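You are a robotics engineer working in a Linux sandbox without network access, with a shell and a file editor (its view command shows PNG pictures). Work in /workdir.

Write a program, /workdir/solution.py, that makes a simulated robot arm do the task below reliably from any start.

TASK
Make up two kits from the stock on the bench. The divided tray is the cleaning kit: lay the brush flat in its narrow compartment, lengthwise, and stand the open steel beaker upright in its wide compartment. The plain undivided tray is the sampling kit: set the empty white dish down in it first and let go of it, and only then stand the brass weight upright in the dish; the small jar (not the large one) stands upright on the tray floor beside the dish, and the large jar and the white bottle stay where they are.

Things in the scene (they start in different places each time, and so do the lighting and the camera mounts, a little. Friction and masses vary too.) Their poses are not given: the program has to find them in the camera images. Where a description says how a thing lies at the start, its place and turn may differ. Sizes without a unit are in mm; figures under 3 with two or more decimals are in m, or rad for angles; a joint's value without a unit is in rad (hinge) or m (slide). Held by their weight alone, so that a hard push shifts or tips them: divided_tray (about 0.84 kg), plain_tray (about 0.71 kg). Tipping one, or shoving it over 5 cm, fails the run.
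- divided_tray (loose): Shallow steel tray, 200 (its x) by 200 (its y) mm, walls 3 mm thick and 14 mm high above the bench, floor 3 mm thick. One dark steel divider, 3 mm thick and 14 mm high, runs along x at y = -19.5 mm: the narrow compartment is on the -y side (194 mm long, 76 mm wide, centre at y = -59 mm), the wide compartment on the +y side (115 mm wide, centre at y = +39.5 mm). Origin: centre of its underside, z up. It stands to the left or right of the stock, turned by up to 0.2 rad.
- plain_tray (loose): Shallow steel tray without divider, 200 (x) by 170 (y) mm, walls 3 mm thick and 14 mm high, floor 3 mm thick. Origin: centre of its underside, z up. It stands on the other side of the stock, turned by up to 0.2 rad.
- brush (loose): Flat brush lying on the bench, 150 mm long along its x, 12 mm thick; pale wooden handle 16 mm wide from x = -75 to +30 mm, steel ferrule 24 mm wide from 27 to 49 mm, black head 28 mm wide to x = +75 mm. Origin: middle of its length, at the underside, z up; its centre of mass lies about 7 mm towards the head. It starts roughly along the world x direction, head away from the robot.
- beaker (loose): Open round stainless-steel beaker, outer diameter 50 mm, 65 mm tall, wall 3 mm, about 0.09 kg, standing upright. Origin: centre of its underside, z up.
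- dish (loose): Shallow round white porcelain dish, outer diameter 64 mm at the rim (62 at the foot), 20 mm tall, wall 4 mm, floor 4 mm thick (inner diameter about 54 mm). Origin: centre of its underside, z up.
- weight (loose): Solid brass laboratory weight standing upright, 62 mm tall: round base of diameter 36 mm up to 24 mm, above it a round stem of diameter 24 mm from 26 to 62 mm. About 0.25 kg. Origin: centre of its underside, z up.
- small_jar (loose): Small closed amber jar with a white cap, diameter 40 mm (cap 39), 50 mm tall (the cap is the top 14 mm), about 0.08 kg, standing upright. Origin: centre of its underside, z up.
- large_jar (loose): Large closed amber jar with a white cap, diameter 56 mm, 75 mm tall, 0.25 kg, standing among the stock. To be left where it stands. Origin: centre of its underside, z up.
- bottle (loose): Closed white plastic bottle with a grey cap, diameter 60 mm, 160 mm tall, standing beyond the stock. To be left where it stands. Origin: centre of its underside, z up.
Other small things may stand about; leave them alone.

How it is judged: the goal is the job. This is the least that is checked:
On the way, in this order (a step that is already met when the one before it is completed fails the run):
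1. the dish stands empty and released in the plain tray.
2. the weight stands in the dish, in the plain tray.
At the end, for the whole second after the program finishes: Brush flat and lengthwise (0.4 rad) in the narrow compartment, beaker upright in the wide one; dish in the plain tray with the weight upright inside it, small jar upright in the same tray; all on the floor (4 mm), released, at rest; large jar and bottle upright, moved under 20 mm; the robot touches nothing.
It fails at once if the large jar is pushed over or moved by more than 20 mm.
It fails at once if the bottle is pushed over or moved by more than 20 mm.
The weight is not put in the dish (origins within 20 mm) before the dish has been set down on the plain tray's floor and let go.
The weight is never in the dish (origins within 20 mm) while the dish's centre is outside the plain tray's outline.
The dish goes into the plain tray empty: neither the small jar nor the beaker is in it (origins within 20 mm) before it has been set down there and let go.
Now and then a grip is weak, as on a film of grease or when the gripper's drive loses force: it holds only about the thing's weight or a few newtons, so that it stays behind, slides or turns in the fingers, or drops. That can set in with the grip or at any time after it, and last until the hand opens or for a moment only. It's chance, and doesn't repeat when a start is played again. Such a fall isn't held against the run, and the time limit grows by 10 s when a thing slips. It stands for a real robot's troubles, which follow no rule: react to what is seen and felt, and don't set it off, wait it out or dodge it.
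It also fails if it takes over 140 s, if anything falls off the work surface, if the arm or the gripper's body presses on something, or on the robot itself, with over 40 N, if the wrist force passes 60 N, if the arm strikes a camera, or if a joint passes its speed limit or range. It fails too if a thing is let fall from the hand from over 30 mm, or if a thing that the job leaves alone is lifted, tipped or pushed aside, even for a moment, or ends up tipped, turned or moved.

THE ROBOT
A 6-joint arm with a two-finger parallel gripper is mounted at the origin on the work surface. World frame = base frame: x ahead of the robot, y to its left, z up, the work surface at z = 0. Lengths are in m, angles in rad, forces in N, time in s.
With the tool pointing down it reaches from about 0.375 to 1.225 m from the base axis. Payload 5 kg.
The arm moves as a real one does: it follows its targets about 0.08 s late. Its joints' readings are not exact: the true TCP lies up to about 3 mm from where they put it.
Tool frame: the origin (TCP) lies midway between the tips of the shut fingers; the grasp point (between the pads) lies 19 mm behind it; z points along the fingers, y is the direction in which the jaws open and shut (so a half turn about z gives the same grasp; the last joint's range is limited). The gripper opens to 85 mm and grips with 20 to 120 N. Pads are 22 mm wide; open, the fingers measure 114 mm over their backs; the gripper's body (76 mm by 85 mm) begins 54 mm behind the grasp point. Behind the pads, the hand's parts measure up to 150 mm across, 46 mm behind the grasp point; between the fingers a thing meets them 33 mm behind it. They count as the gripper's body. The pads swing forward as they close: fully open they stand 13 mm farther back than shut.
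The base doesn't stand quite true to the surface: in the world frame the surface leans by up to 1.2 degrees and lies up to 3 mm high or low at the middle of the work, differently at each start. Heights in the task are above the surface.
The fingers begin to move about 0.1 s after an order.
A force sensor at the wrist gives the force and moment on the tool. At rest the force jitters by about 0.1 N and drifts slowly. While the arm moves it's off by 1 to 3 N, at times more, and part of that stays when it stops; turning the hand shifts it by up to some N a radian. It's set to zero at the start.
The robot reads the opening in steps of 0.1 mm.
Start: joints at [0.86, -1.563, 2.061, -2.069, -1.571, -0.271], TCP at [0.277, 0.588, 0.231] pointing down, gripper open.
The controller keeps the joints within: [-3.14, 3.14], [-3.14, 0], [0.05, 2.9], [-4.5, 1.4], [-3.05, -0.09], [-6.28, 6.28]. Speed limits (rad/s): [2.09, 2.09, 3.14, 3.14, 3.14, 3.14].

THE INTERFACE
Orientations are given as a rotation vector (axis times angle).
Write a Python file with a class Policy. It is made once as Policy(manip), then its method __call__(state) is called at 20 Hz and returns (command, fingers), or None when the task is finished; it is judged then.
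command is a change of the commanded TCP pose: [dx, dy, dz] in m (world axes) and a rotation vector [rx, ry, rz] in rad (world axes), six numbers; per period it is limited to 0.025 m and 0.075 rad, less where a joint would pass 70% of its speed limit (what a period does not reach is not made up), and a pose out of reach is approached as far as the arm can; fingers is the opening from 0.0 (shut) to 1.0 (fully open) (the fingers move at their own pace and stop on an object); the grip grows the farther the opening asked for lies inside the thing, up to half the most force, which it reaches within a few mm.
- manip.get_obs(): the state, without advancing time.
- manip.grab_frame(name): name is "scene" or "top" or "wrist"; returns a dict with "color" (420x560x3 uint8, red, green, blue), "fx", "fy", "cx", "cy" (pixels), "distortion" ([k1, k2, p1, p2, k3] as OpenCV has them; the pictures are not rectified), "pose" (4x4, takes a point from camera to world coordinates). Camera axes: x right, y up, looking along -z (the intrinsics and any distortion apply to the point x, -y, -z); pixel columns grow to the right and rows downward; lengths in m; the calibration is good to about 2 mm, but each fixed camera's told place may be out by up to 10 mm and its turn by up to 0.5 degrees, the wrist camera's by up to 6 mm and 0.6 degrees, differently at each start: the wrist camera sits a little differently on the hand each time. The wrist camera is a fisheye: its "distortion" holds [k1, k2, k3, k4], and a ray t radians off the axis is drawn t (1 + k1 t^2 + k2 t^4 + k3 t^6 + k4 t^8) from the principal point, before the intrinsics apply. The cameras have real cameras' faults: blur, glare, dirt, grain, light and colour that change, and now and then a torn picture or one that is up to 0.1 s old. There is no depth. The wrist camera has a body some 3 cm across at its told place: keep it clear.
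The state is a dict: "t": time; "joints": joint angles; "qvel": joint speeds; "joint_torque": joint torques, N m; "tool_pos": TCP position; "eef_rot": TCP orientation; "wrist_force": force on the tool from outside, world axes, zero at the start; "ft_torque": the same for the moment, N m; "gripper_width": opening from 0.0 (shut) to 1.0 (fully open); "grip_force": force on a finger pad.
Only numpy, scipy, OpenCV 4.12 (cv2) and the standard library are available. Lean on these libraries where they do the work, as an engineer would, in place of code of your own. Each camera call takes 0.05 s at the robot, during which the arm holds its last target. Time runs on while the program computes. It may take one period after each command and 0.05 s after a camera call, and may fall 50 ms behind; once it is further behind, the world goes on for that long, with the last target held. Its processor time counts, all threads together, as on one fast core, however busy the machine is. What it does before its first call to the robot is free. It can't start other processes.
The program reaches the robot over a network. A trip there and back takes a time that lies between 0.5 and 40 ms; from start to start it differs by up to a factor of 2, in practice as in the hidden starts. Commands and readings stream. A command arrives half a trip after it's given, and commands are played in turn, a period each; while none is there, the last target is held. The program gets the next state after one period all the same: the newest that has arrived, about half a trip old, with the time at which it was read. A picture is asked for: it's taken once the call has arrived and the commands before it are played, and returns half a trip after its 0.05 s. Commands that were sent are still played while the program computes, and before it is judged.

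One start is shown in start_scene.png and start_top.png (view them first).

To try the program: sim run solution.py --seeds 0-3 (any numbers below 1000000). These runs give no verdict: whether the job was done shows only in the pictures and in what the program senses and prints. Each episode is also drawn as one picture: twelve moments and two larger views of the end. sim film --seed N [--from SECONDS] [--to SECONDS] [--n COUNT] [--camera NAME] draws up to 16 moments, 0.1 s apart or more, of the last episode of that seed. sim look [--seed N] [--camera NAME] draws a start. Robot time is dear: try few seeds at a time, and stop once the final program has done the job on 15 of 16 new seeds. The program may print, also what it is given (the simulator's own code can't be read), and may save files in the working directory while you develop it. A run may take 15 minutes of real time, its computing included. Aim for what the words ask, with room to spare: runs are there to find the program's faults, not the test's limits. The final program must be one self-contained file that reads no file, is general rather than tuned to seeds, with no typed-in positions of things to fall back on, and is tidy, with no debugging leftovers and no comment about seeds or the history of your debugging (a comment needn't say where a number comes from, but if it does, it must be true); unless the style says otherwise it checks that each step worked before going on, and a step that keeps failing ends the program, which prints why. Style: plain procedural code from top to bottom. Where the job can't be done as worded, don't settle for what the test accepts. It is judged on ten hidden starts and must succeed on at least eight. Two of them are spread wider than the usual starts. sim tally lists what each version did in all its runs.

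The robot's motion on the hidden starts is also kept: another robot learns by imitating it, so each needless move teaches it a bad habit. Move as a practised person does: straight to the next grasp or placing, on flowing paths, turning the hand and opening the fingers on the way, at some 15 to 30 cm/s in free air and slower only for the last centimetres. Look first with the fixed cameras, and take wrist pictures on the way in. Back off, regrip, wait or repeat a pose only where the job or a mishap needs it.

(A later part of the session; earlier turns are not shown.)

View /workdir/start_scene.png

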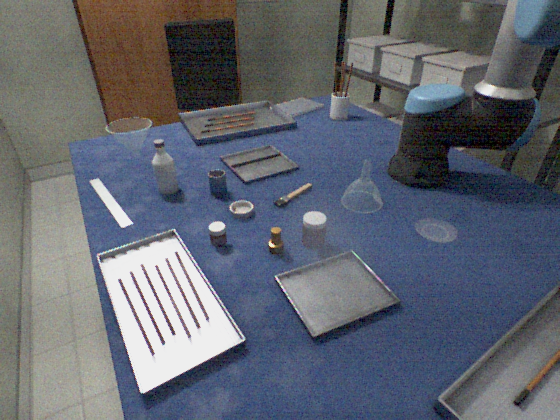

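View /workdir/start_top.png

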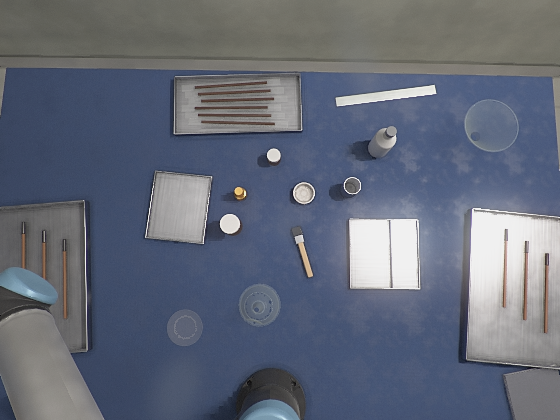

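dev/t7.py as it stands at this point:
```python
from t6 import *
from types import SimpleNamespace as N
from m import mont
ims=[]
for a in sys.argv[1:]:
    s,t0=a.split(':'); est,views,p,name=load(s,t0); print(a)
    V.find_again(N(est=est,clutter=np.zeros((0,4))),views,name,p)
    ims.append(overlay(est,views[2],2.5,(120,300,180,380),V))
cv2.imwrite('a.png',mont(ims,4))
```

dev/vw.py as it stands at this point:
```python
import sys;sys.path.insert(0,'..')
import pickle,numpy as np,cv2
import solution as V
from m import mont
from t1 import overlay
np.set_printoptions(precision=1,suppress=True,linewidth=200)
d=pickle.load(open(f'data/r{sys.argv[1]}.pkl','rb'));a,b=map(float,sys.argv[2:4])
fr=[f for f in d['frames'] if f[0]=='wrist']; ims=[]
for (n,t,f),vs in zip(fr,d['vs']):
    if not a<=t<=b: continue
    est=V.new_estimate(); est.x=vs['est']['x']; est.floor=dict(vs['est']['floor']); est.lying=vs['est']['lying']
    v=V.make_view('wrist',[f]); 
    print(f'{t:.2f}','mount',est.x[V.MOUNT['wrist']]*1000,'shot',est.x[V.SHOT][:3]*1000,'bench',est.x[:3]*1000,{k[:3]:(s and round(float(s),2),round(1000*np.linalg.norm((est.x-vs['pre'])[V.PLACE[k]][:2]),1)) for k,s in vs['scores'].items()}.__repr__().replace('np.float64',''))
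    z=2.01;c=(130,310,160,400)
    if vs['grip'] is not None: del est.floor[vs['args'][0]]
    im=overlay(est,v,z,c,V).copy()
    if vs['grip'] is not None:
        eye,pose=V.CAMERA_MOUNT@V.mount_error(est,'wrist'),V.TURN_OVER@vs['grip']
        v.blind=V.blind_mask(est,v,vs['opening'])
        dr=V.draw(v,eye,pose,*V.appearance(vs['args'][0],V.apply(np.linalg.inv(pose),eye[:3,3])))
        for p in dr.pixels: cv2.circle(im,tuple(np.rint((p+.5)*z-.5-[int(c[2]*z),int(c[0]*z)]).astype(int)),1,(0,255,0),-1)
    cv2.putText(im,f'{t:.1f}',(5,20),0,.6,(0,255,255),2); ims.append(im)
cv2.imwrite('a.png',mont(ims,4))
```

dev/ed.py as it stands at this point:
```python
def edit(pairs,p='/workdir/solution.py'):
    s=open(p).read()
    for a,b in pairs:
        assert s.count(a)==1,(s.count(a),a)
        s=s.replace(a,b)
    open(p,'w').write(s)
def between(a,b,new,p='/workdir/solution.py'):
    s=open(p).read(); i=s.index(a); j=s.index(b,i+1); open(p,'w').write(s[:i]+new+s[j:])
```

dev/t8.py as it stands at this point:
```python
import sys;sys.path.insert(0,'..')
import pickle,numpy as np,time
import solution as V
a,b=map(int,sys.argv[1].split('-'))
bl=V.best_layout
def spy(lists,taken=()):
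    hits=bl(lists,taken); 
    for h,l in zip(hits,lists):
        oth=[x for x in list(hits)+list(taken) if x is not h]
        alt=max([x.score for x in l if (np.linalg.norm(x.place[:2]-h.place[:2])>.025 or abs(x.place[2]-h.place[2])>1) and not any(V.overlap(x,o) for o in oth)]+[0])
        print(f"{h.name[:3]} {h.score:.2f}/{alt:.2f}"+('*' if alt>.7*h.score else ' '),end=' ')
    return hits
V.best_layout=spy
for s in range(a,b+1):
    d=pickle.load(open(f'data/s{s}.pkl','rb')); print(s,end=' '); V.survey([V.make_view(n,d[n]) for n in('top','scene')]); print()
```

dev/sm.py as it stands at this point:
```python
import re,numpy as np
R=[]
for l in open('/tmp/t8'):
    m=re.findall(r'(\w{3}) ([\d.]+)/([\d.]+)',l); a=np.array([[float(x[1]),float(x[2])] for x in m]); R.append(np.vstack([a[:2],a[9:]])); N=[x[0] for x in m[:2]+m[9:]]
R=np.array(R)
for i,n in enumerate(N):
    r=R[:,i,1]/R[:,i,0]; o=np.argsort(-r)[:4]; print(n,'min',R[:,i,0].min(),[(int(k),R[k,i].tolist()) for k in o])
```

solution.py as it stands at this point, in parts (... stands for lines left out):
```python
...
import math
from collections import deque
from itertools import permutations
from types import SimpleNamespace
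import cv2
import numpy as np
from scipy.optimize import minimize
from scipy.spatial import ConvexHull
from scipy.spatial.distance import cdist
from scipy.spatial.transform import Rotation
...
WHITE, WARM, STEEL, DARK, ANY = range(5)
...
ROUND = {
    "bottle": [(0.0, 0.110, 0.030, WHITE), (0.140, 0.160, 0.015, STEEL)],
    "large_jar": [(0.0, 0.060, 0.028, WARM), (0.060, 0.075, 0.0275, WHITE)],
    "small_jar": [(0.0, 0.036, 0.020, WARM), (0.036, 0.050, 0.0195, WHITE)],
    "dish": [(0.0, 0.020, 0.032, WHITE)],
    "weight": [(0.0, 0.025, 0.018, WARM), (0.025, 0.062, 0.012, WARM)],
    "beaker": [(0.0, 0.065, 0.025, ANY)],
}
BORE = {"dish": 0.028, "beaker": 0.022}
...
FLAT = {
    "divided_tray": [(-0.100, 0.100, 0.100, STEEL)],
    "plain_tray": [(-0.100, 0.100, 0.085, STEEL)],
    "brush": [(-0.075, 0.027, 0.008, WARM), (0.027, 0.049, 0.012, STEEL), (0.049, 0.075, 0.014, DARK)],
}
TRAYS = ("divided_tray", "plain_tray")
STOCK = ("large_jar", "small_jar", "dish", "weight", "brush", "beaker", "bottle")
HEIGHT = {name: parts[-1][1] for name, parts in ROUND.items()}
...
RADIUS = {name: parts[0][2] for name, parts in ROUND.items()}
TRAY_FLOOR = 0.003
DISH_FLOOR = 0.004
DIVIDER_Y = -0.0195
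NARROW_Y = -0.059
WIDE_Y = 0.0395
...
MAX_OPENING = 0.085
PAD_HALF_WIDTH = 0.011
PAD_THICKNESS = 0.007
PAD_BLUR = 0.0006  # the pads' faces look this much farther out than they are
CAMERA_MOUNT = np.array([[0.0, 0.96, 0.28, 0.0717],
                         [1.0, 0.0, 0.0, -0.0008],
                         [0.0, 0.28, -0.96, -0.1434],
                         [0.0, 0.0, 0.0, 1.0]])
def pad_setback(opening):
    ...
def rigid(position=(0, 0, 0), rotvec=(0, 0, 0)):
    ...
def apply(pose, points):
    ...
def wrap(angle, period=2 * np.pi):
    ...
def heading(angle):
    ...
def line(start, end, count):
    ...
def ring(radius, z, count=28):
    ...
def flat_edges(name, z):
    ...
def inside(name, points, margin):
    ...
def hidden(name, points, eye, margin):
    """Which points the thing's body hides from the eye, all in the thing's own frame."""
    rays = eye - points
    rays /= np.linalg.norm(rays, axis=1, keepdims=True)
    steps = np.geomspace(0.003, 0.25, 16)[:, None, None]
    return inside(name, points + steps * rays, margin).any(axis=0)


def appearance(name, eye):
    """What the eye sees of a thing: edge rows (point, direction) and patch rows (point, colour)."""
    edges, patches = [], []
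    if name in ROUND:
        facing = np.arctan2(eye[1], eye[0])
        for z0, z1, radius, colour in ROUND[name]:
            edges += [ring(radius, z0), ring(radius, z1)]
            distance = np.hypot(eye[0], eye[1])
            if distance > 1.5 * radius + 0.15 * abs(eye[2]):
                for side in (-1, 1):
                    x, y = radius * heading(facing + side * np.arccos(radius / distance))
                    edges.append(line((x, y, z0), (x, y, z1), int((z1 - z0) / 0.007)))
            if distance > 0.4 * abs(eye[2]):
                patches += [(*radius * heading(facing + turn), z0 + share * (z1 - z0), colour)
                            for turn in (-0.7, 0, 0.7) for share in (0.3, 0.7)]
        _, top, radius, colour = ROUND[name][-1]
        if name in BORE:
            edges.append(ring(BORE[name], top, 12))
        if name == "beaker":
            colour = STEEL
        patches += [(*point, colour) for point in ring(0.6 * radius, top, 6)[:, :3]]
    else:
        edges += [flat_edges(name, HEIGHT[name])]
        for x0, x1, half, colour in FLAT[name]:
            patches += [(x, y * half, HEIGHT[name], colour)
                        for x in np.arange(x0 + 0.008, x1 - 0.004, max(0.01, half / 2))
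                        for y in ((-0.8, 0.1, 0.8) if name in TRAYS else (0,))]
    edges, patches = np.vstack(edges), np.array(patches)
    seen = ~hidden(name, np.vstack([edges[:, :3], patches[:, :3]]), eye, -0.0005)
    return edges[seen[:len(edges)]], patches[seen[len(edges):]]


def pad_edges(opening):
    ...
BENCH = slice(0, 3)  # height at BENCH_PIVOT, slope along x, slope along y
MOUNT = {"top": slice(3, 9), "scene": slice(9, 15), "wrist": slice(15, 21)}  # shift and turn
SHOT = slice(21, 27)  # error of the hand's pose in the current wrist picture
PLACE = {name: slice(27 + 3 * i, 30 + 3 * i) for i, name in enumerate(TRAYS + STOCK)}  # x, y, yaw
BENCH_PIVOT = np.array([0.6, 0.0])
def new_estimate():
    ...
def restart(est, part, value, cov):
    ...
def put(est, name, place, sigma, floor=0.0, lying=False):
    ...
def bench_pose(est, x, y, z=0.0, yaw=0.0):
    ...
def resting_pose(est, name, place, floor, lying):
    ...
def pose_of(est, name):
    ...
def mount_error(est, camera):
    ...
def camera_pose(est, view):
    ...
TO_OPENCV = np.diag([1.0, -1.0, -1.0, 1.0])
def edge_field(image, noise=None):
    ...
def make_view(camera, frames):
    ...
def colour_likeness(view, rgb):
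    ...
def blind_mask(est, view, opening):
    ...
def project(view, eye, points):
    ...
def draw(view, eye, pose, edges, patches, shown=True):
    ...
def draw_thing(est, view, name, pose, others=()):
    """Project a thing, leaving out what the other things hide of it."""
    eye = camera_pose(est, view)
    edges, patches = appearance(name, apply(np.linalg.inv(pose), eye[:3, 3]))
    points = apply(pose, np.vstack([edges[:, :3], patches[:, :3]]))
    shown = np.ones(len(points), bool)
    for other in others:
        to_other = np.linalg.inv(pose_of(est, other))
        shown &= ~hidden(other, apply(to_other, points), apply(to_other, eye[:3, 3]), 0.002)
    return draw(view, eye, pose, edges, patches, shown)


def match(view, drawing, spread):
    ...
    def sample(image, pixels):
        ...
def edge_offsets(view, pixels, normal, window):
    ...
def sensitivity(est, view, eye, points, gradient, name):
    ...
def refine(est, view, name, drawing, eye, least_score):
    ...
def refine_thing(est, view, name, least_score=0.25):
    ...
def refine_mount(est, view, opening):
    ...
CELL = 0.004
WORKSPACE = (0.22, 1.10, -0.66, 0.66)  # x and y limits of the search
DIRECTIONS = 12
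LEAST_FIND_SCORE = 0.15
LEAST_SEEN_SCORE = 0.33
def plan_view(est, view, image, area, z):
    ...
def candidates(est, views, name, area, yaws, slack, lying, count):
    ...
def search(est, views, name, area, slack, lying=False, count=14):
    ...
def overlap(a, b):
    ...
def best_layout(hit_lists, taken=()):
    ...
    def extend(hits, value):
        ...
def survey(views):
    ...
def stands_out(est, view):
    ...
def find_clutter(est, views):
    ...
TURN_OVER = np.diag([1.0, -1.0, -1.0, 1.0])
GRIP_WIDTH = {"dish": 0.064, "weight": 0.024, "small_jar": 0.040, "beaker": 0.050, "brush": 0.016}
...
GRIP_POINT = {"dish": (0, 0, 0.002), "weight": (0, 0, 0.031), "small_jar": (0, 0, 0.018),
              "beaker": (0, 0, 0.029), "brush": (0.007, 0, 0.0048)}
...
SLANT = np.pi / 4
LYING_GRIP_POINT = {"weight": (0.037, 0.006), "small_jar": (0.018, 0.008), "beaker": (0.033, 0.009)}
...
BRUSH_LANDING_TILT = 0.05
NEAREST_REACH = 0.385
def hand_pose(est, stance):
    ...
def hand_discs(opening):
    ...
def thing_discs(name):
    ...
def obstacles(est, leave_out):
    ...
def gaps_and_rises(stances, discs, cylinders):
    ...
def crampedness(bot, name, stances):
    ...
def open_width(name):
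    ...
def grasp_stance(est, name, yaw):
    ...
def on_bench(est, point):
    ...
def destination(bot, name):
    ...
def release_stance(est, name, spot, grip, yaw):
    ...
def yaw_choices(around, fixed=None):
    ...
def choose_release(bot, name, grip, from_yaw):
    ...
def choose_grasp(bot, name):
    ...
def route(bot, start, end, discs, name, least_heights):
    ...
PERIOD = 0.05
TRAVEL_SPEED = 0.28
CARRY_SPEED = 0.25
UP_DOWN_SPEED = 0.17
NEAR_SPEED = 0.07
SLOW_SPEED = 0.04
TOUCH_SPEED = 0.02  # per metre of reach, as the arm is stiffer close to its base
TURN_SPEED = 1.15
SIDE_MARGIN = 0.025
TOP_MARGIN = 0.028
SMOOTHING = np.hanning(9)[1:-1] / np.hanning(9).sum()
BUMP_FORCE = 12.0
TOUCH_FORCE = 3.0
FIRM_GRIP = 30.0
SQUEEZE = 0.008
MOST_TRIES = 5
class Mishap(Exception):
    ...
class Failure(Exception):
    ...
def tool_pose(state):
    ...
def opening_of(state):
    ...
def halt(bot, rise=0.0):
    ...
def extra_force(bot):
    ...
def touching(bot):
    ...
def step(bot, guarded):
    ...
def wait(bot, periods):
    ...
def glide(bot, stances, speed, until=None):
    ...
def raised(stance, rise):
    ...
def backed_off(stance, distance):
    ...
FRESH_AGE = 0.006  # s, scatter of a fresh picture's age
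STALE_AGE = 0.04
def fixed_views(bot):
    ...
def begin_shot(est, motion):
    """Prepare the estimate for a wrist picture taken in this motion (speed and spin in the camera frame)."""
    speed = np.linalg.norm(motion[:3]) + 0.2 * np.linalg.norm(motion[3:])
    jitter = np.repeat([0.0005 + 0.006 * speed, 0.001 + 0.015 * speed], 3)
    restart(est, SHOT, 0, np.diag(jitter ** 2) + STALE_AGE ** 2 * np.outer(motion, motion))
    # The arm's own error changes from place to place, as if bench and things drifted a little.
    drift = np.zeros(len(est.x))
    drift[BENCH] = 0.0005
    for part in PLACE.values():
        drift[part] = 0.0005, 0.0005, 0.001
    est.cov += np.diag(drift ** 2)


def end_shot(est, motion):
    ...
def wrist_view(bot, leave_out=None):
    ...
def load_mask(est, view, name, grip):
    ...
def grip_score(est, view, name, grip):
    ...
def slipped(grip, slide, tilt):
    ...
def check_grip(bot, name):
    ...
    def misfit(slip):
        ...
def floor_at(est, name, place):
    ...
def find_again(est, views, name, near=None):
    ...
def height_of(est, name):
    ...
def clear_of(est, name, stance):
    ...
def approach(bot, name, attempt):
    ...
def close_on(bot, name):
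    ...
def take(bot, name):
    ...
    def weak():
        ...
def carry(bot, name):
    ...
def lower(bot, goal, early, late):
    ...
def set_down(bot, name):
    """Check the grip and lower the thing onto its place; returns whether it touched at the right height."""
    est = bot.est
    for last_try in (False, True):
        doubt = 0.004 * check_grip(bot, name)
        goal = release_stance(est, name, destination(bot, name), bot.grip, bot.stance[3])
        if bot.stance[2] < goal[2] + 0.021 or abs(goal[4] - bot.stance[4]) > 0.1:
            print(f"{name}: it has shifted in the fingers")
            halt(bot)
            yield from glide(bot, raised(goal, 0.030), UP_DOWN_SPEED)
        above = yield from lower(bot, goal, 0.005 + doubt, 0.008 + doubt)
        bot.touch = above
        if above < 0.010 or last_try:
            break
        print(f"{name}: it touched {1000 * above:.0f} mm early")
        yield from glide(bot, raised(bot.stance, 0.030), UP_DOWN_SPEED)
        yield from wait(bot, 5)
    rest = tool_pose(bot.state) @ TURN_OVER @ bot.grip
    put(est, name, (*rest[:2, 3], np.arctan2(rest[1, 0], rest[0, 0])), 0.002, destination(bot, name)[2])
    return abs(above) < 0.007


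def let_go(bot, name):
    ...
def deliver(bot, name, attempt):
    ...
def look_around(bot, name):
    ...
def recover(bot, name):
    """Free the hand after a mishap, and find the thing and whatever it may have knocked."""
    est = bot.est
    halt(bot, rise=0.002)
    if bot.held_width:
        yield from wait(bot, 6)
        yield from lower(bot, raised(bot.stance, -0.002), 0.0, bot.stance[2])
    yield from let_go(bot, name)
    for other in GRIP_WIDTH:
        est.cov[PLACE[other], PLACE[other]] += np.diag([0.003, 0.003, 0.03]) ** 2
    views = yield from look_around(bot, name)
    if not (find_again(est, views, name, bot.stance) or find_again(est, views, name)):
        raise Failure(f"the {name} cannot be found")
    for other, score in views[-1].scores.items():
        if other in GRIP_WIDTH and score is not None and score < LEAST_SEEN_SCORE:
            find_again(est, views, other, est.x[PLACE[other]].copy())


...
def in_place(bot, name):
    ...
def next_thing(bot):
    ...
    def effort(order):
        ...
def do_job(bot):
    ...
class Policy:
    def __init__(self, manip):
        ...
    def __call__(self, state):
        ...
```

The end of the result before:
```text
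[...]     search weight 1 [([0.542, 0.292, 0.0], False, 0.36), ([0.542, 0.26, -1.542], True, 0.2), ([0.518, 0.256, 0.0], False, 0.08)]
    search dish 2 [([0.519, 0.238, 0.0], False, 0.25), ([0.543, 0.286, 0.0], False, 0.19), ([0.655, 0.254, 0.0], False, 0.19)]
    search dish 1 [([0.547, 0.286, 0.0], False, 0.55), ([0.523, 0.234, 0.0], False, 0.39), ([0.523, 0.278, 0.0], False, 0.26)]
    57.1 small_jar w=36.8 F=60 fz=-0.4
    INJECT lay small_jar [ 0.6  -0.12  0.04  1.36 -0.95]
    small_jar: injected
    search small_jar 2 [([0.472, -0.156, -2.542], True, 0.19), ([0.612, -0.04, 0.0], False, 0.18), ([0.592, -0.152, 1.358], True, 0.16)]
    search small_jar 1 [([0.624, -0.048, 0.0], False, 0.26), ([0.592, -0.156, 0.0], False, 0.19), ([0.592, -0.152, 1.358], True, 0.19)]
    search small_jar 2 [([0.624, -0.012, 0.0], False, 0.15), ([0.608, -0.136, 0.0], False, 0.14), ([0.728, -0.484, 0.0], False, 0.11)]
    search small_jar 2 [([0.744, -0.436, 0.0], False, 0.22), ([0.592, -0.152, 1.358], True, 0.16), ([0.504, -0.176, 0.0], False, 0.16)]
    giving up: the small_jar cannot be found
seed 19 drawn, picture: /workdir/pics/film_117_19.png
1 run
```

```bash
cd /workdir/dev; rm -f data/r_*; python3 - <<'E'
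import pickle
d=pickle.load(open('data/r19.pkl','rb')); print(sorted({round(f[1],1) for f in d['frames'] if f[0]=='scene'}))
E
python3 t7.py 19:11 19:31 19:39 19:58; cp a.png b.png; python3 vw.py 19 35 54 | cut -c1-250
```

View /workdir/dev/b.png

View /workdir/dev/a.png

```text
[0.0, 19.2, 38.4, 42.7, 53.9, 65.0]
19:11
search beaker 2 [([0.511, -0.025, 0.0], False, 0.26), ([0.639, 0.007, 0.0], False, 0.21), ([0.639, 0.007, -2.142], True, 0.19)]
search beaker 1 [([0.635, -0.001, -2.142], True, 0.18), ([0.735, 0.059, 1.658], True, 0.14), ([0.647, 0.011, 0.0], False, 0.13)]
19:31
search weight 2 [([0.607, -0.121, 0.0], False, 0.21), ([0.591, -0.145, -1.942], True, 0.19), ([0.611, -0.089, 0.0], False, 0.12)]
search weight 1 [([0.603, -0.117, 0.0], False, 0.42), ([0.607, -0.093, 0.0], False, 0.24), ([0.591, -0.145, -1.942], True, 0.24)]
19:39
search weight 2 [([0.598, -0.143, -1.642], True, 0.29), ([0.606, -0.123, 0.0], False, 0.27), ([0.482, -0.239, 1.258], True, 0.09)]
19:58
search small_jar 2 [([0.61, -0.037, 0.0], False, 0.19), ([0.478, -0.225, -1.742], True, 0.16), ([0.59, -0.153, 1.358], True, 0.15)]
search small_jar 1 [([0.594, -0.149, -1.842], True, 0.56), ([0.622, -0.049, 0.0], False, 0.26), ([0.598, -0.129, 0.0], False, 0.13)]
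38.41 mount [ 0.6  1.8  0.8 -6.9 -2.6  7.9] shot [-0.  -0.1 -0. ] bench [ 2.5 10.4  6.5] {'bea': (0.06, (0.0)), 'sma': (None, (0.2)), 'lar': (0.74, (0.2)), 'div': (None, (0.1)), 'pla': (0.68, (0.8)), 'dis': (0.52, (5.2))}
40.41 mount [ 0.5  1.8  0.8 -6.9 -2.7  7.9] shot [ 0.1 -0.3  0.1] bench [ 2.4 10.1  6.7] {'wei': (0.19, (0.1)), 'lar': (0.81, (0.1)), 'bea': (None, (0.0)), 'div': (None, (0.0)), 'bru': (None, (0.0)), 'sma': (0.79, (0.3))}
40.52 mount [ 0.5  1.8  0.8 -6.8 -2.7  7.9] shot [ 0.  -0.1 -0.1] bench [ 2.7 10.1  6.6] {'wei': (0.22, (0.1)), 'lar': (0.81, (0.1)), 'bea': (None, (0.0)), 'div': (None, (0.0)), 'bru': (None, (0.0)), 'sma': (0.76, (0.2))}
40.62 mount [ 0.5  1.8  0.8 -6.6 -2.7  8. ] shot [ 0. -0. -0.] bench [ 2.9 10.   6.5] {'wei': (0.22, (0.1)), 'lar': (0.8, (0.0)), 'bea': (None, (0.0)), 'div': (None, (0.0)), 'bru': (None, (0.0))}
40.73 mount [ 0.5  1.8  0.8 -6.5 -2.7  8. ] shot [-0.  -0.  -0.1] bench [ 3.2 10.1  6.4] {'wei': (0.22, (0.0)), 'lar': (0.79, (0.1)), 'bea': (None, (0.0)), 'div': (None, (0.0)), 'bru': (None, (0.0))}
42.69 mount [ 0.5  1.8  0.8 -6.4 -2.7  8. ] shot [-0.  -0.1  0.1] bench [ 3.  10.   6.6] {'bea': (0.24, (0.0)), 'lar': (0.8, (0.3)), 'sma': (0.8, (0.5)), 'div': (None, (0.0)), 'bru': (None, (0.0))}
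44.71 mount [ 0.5  1.8  0.8 -6.3 -2.7  8. ] shot [ 0.2 -0.1  0. ] bench [2.7 9.7 6.9] {'wei': (0.24, (0.0)), 'lar': (0.83, (0.1)), 'bea': (None, (0.0)), 'div': (None, (0.0)), 'bru': (None, (0.0)), 'sma': (0.79, (0.1))}
44.83 mount [ 0.5  1.8  0.8 -6.2 -2.7  8. ] shot [ 0.1  0.1 -0. ] bench [2.7 9.6 6.7] {'wei': (0.25, (0.0)), 'lar': (0.79, (0.1)), 'bea': (None, (0.0)), 'div': (None, (0.0)), 'bru': (None, (0.0)), 'sma': (0.78, (0.0))}
44.93 mount [ 0.5  1.8  0.8 -6.1 -2.7  8. ] shot [ 0.1  0.1 -0. ] bench [2.6 9.6 6.7] {'wei': (0.24, (0.0)), 'lar': (0.81, (0.0)), 'bea': (None, (0.0)), 'div': (None, (0.0)), 'bru': (None, (0.0)), 'sma': (0.78, (0.1))}
45.04 mount [ 0.5  1.8  0.8 -5.9 -2.7  8. ] shot [ 0. -0. -0.] bench [2.7 9.5 6.5] {'wei': (0.29, (0.1)), 'lar': (0.81, (0.0)), 'bea': (None, (0.0)), 'div': (None, (0.0)), 'bru': (None, (0.0))}
46.00 mount [ 0.5  1.8  0.8 -5.7 -2.7  8. ] shot [ 0.1  0.  -0. ] bench [3.  9.7 6.4] {'wei': (0.26, (0.1)), 'lar': (0.78, (0.2)), 'bea': (None, (0.0)), 'div': (None, (0.0))}
50.76 mount [ 0.5  1.8  0.8 -5.8 -2.7  8. ] shot [ 0.3 -0.6  1.1] bench [2.9 9.9 6.6] {'dis': (0.44, (7.6)), 'pla': (0.85, (2.9))}
53.88 mount [ 0.5  1.8  0.8 -5.9 -2.6  8. ] shot [-0.  -0.1 -0. ] bench [ 3.  10.3  7.1] {'dis': (0.32, (0.3)), 'pla': (0.75, (0.4))}
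```

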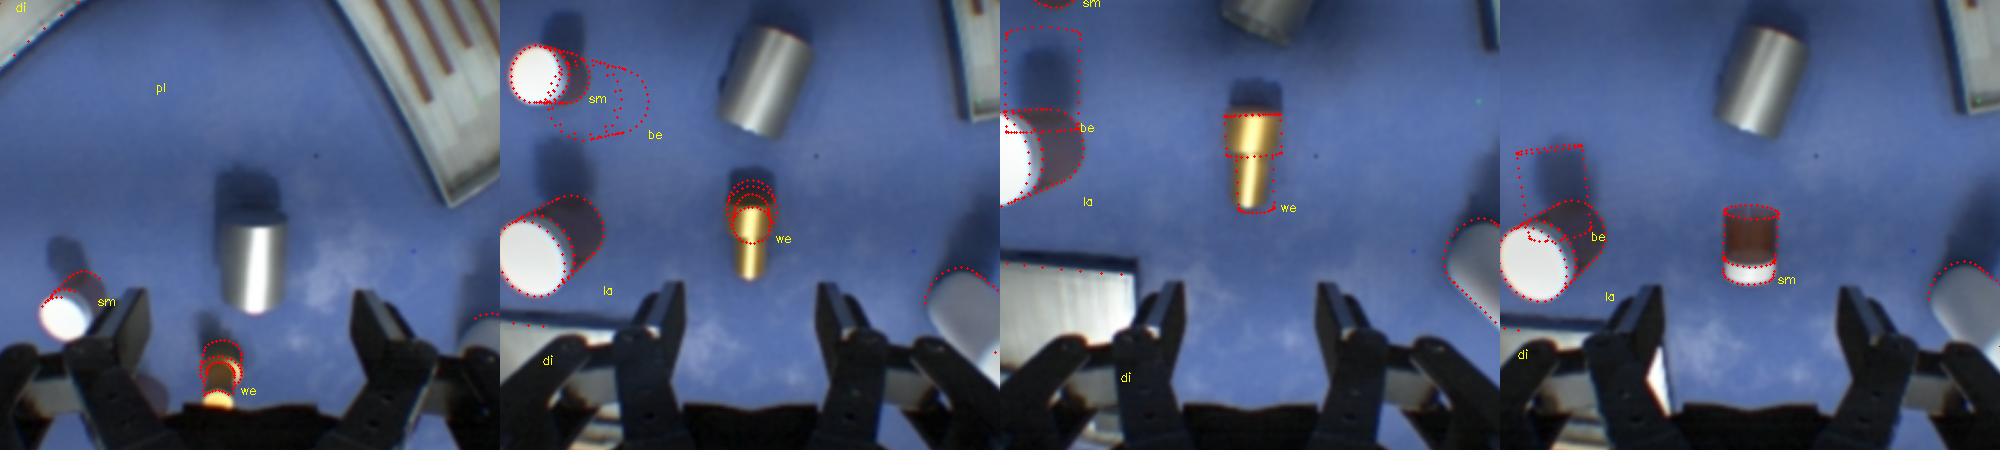

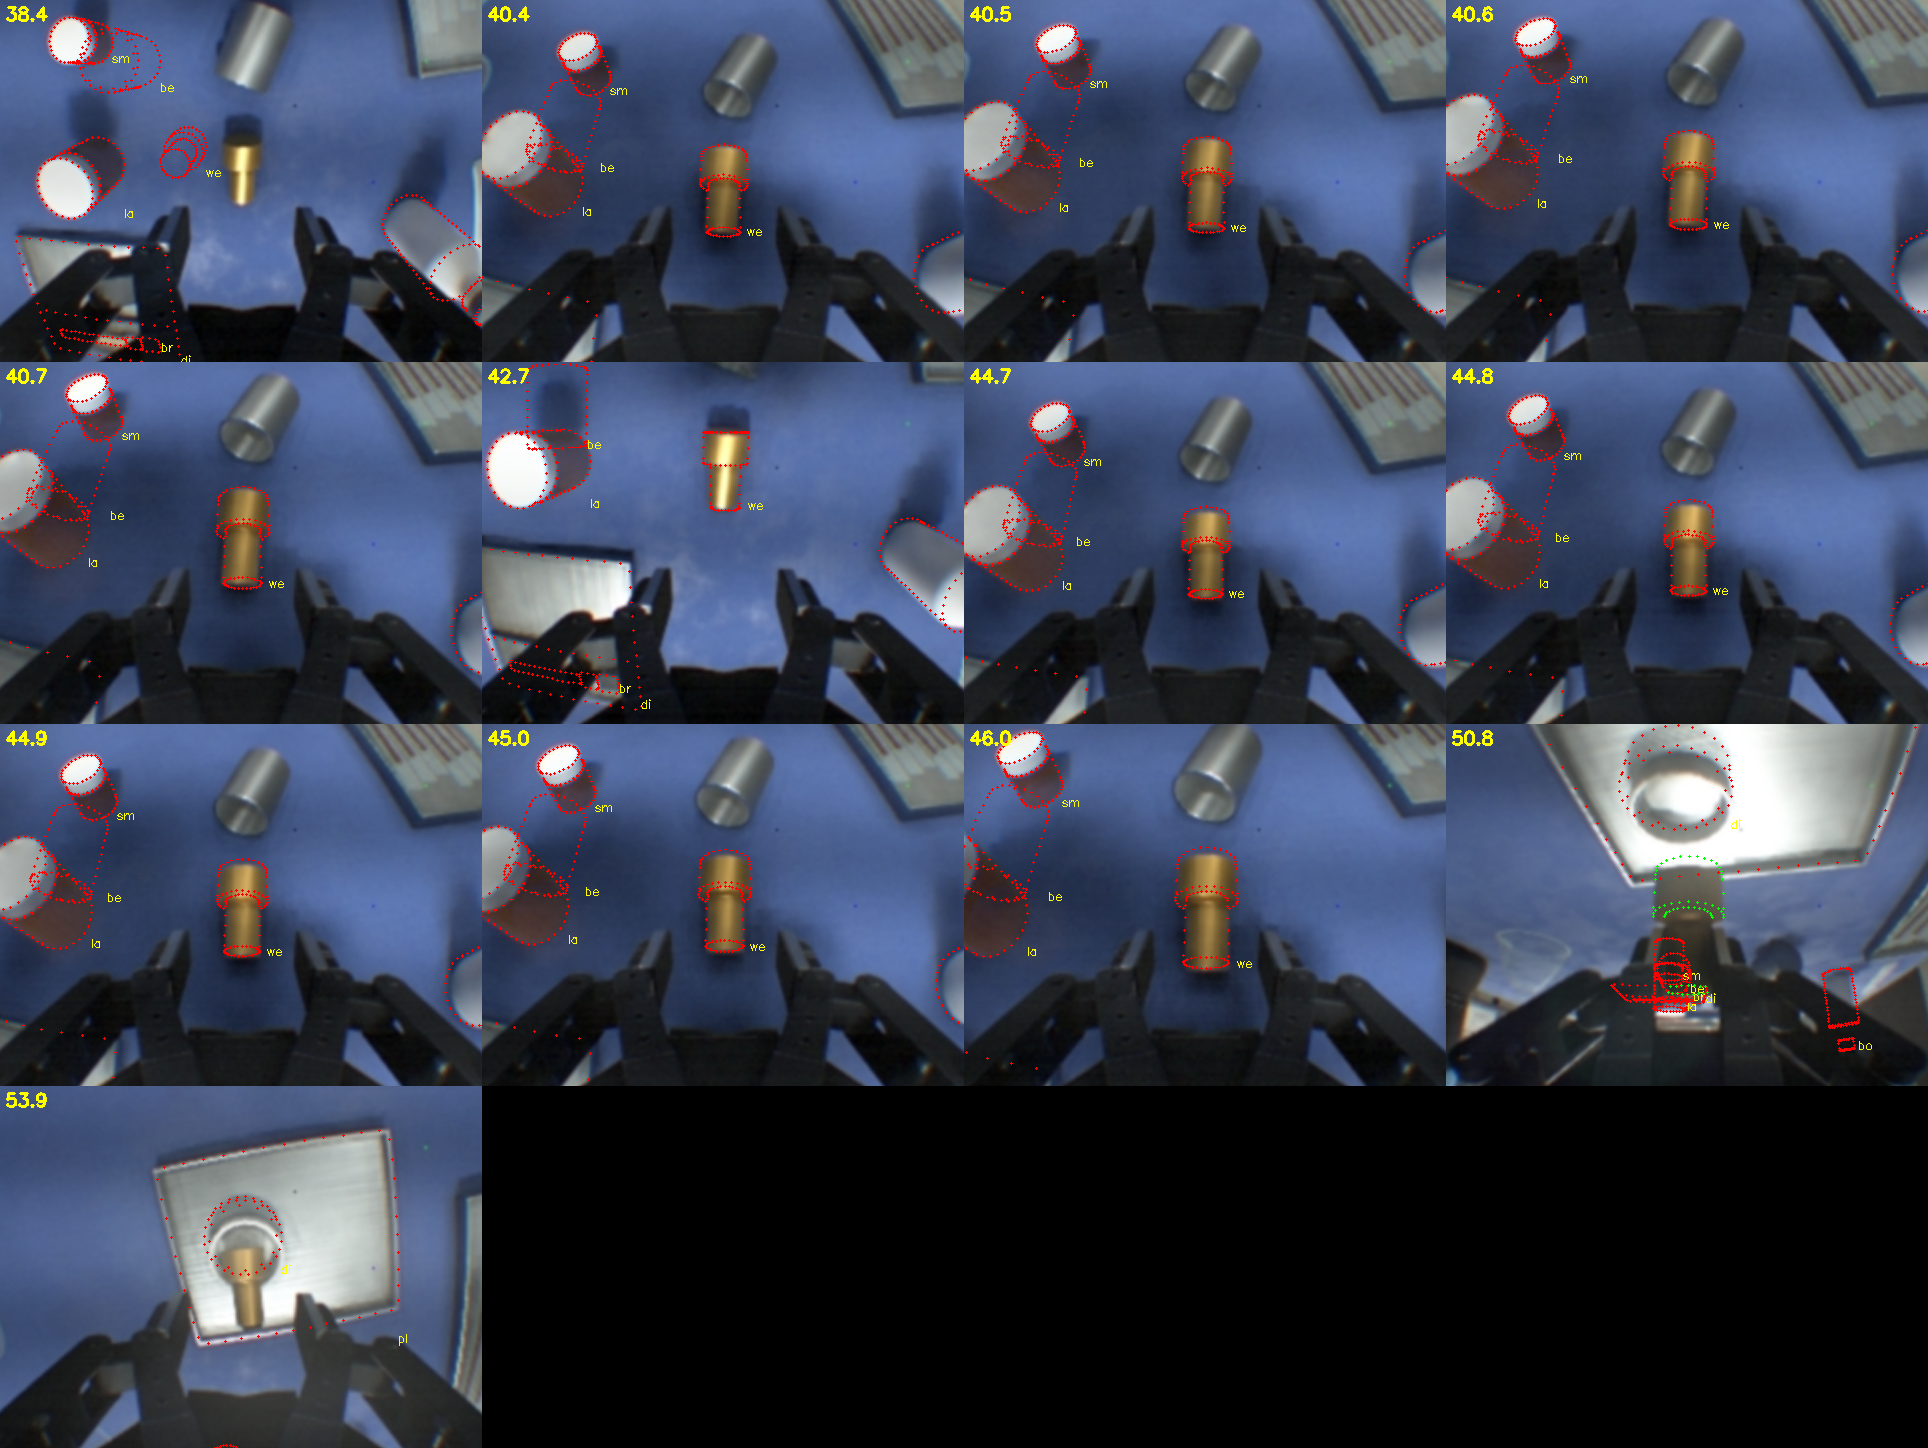

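```bash
cd /workdir/dev; python3 - <<'E'
from ed import *
edit([
("def appearance(name, eye):","def appearance(name, eye, upright=True):"),
('''            edges += [ring(radius, z0), ring(radius, z1)]
''','''            # The dish's foot is left out: it is white on steel, and its shadow would be taken for it.
            edges += [ring(radius, z) for z in ((z1,) if name == "dish" else (z0, z1))]
            if colour == MIRROR and not upright:
                colour = STEEL
'''),
("int((z1 - z0) / 0.007)))","int((z1 - z0) / (0.006 if upright else 0.003))))"),
("ring(BORE[name], top, 12)","ring(BORE[name], top, 20)"),
("        patches += [(*point, colour) for point in ring(0.6 * radius, top, 6)[:, :3]]","        if upright or eye[2] > top + 0.3 * distance:\n            patches += [(*point, colour) for point in ring(0.6 * radius, top, 6)[:, :3]]"),
("        facing = np.arctan2(eye[1], eye[0])\n","        facing, distance = np.arctan2(eye[1], eye[0]), np.hypot(eye[0], eye[1])\n"),
("            distance = np.hypot(eye[0], eye[1])\n",""),
('''    seen = ~hidden(name, np.vstack([edges[:, :3], patches[:, :3]]), eye, -0.0005)
    return edges[seen[:len(edges)]], patches[seen[len(edges):]]
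''','''    rays = eye - edges[:, :3]
    end_on = abs(np.sum(rays * edges[:, 3:], axis=1)) > 0.93 * np.linalg.norm(rays, axis=1)
    seen = ~hidden(name, np.vstack([edges[:, :3], patches[:, :3]]), eye, -0.0005)
    return edges[seen[:len(edges)] & ~end_on], patches[seen[len(edges):]]
'''),
("edges, patches = np.vstack(edges), np.array(patches)","edges, patches = np.vstack(edges), np.reshape(patches, (-1, 4))"),
("np.geomspace(0.003, 0.25, 16)","np.geomspace(0.002, 0.25, 18)"),
("edges, patches = appearance(name, apply(np.linalg.inv(pose), eye[:3, 3]))","edges, patches = appearance(name, apply(np.linalg.inv(pose), eye[:3, 3]), pose[2, 2] > 0.5)"),
('''    for part in PLACE.values():
        drift[part] = 0.0005, 0.0005, 0.001
''','''    for name, part in PLACE.items():
        if est.floor[name] == 0:
            drift[part] = 0.0005, 0.0005, 0.001
'''),
('''    for other in GRIP_WIDTH:
        est.cov[PLACE[other], PLACE[other]] += np.diag([0.003, 0.003, 0.03]) ** 2
''','''    close_by = [other for other in GRIP_WIDTH
                if other != name and math.dist(est.x[PLACE[other]][:2], bot.stance[:2]) < 0.13]
    for other in close_by:
        est.cov[PLACE[other], PLACE[other]] += np.diag([0.002, 0.002, 0.02]) ** 2
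'''),
('''    for other, score in views[-1].scores.items():
        if other in GRIP_WIDTH and score is not None and score < LEAST_SEEN_SCORE:
''','''    for other in close_by:
        score = views[-1].scores.get(other)
        if score is not None and score < 0.7 * LEAST_SEEN_SCORE:
'''),
("rest[0, 0])), 0.002,","rest[0, 0])), 0.0015,"),
('''mm early")
''','''mm early")
        yield from wait(bot, 2)
'''),
('''    for looks in choices:
        hits = [hit for lying in {False, name in LYING_GRIP_POINT} for hit in search(est, looks, name, area, 1, lying, True)
                if not any(overlap(hit, other) for other in others)
                and cdist([hit.place[:2]], bot.clutter[:, :2]).min(initial=1.0) > 0.02]
        best = max(hits, key=lambda hit: hit.score, default=None)
        print("search", name, len(looks), [(np.round(h.place, 3).tolist(), h.lying, round(float(h.score), 2)) for h in sorted(hits, key=lambda h: -h.score)[:3]])
        if best and best.score > LEAST_REFIND_SCORE:
            put(est, name, best.place, 0.005, floor_at(est, name, best.place), best.lying)
            for view in looks:
                refine_thing(est, view, name, LEAST_SEEN_SCORE)
            return True
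    return False
''','''    found = [(hit, looks) for looks in choices for lying in {False, name in LYING_GRIP_POINT}
             for hit in search(est, looks, name, area, 1, lying, occluded=True)
             if hit.score > LEAST_REFIND_SCORE and not any(overlap(hit, other) for other in others)
             and cdist([hit.place[:2]], bot.clutter[:, :2]).min(initial=1.0) > 0.02]
    print("search", name, [(len(k), np.round(h.place, 3).tolist(), h.lying, round(float(h.score), 2)) for h, k in sorted(found, key=lambda h: -h[0].score)[:5]])
    if not found:
        return False
    # A hit that two cameras agree on counts for more.
    best, looks = max(found, key=lambda pair: pair[0].score * len(pair[1]) ** 0.3)
    put(est, name, best.place, 0.005, floor_at(est, name, best.place), best.lying)
    for view in looks:
        refine_thing(est, view, name, 0.7 * LEAST_SEEN_SCORE)
    return True
'''),
("LEAST_REFIND_SCORE = 0.27","LEAST_REFIND_SCORE = 0.25"),
])
E
python3 t7.py 19:11 19:31 19:39 19:58 13:25 14:18 14:30 15:12 15:24 16:19 16:39 | cut -c1-220; OMP_NUM_THREADS=1 python3 t8.py 0-71 > /tmp/t8; python3 sm.py
```

View /workdir/dev/a.png

```text
19:11
search beaker [(2, [0.511, -0.025, 0.0], False, 0.29), (2, [0.619, -0.045, 1.058], True, 0.26), (2, [0.795, 0.039, 1.558], True, 0.25)]
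19:31
search weight [(1, [0.603, -0.117, 0.0], False, 0.41), (1, [0.591, -0.145, -1.942], True, 0.28)]
19:39
search weight [(1, [0.602, -0.123, 0.0], False, 0.46), (1, [0.598, -0.143, -1.642], True, 0.42), (2, [0.598, -0.143, -1.642], True, 0.38), (2, [0.606, -0.123, 0.0], False, 0.27)]
19:58
search small_jar [(1, [0.594, -0.149, -1.842], True, 0.6)]
13:25
search weight [(1, [0.667, -0.132, 0.0], False, 0.72), (2, [0.667, -0.132, 0.0], False, 0.62)]
14:18
search beaker [(1, [0.571, -0.132, 0.0], False, 0.7), (2, [0.575, -0.128, 0.0], False, 0.42), (2, [0.599, -0.276, -1.442], True, 0.37), (1, [0.559, -0.256, 0.158], True, 0.36), (1, [0.491, -0.268, -3.042], True, 0.34)]
14:30
search brush [(1, [0.55, -0.273, -0.042], False, 0.49), (2, [0.55, -0.273, -0.042], False, 0.45), (1, [0.502, -0.273, -3.142], False, 0.38), (2, [0.498, -0.277, -3.142], False, 0.37), (1, [0.526, -0.361, -3.042], False, 
15:12
search beaker [(1, [0.435, -0.044, 0.0], False, 0.71), (2, [0.435, -0.04, 0.0], False, 0.6), (2, [0.427, -0.052, -2.142], True, 0.31)]
15:24
search brush [(2, [0.466, 0.139, 0.058], False, 0.64), (1, [0.462, 0.139, 0.058], False, 0.59), (2, [0.418, 0.135, -3.042], False, 0.41), (1, [0.354, 0.219, 2.958], False, 0.28), (1, [0.486, 0.139, 0.058], False, 0.27)]
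16:19
search dish [(1, [0.484, -0.064, 0.0], False, 0.65), (2, [0.484, -0.064, 0.0], False, 0.44)]
16:39
search small_jar [(1, [0.451, 0.189, 0.0], False, 0.79), (2, [0.451, 0.189, 0.0], False, 0.52)]
div min 0.47 [(52, [0.6, 0.6]), (27, [0.56, 0.51]), (3, [0.58, 0.52]), (34, [0.47, 0.31])]
pla min 0.41 [(16, [0.56, 0.43]), (4, [0.55, 0.25]), (66, [0.54, 0.23]), (65, [0.51, 0.21])]
lar min 0.54 [(14, [0.59, 0.18]), (71, [0.66, 0.2]), (40, [0.76, 0.23]), (22, [0.74, 0.2])]
sma min 0.47 [(63, [0.79, 0.38]), (29, [0.67, 0.32]), (2, [0.72, 0.34]), (11, [0.5, 0.23])]
dis min 0.28 [(12, [0.35, 0.28]), (59, [0.51, 0.39]), (60, [0.42, 0.32]), (52, [0.43, 0.31])]
wei min 0.38 [(20, [0.51, 0.37]), (60, [0.61, 0.3]), (49, [0.52, 0.2]), (37, [0.49, 0.18])]
bru min 0.44 [(41, [0.68, 0.58]), (18, [0.48, 0.32]), (11, [0.44, 0.29]), (5, [0.51, 0.32])]
bea min 0.36 [(37, [0.51, 0.29]), (0, [0.36, 0.19]), (71, [0.57, 0.29]), (44, [0.56, 0.28])]
bot min 0.34 [(62, [0.35, 0.14]), (70, [0.4, 0.15]), (53, [0.35, 0.13]), (4, [0.38, 0.14])]
```

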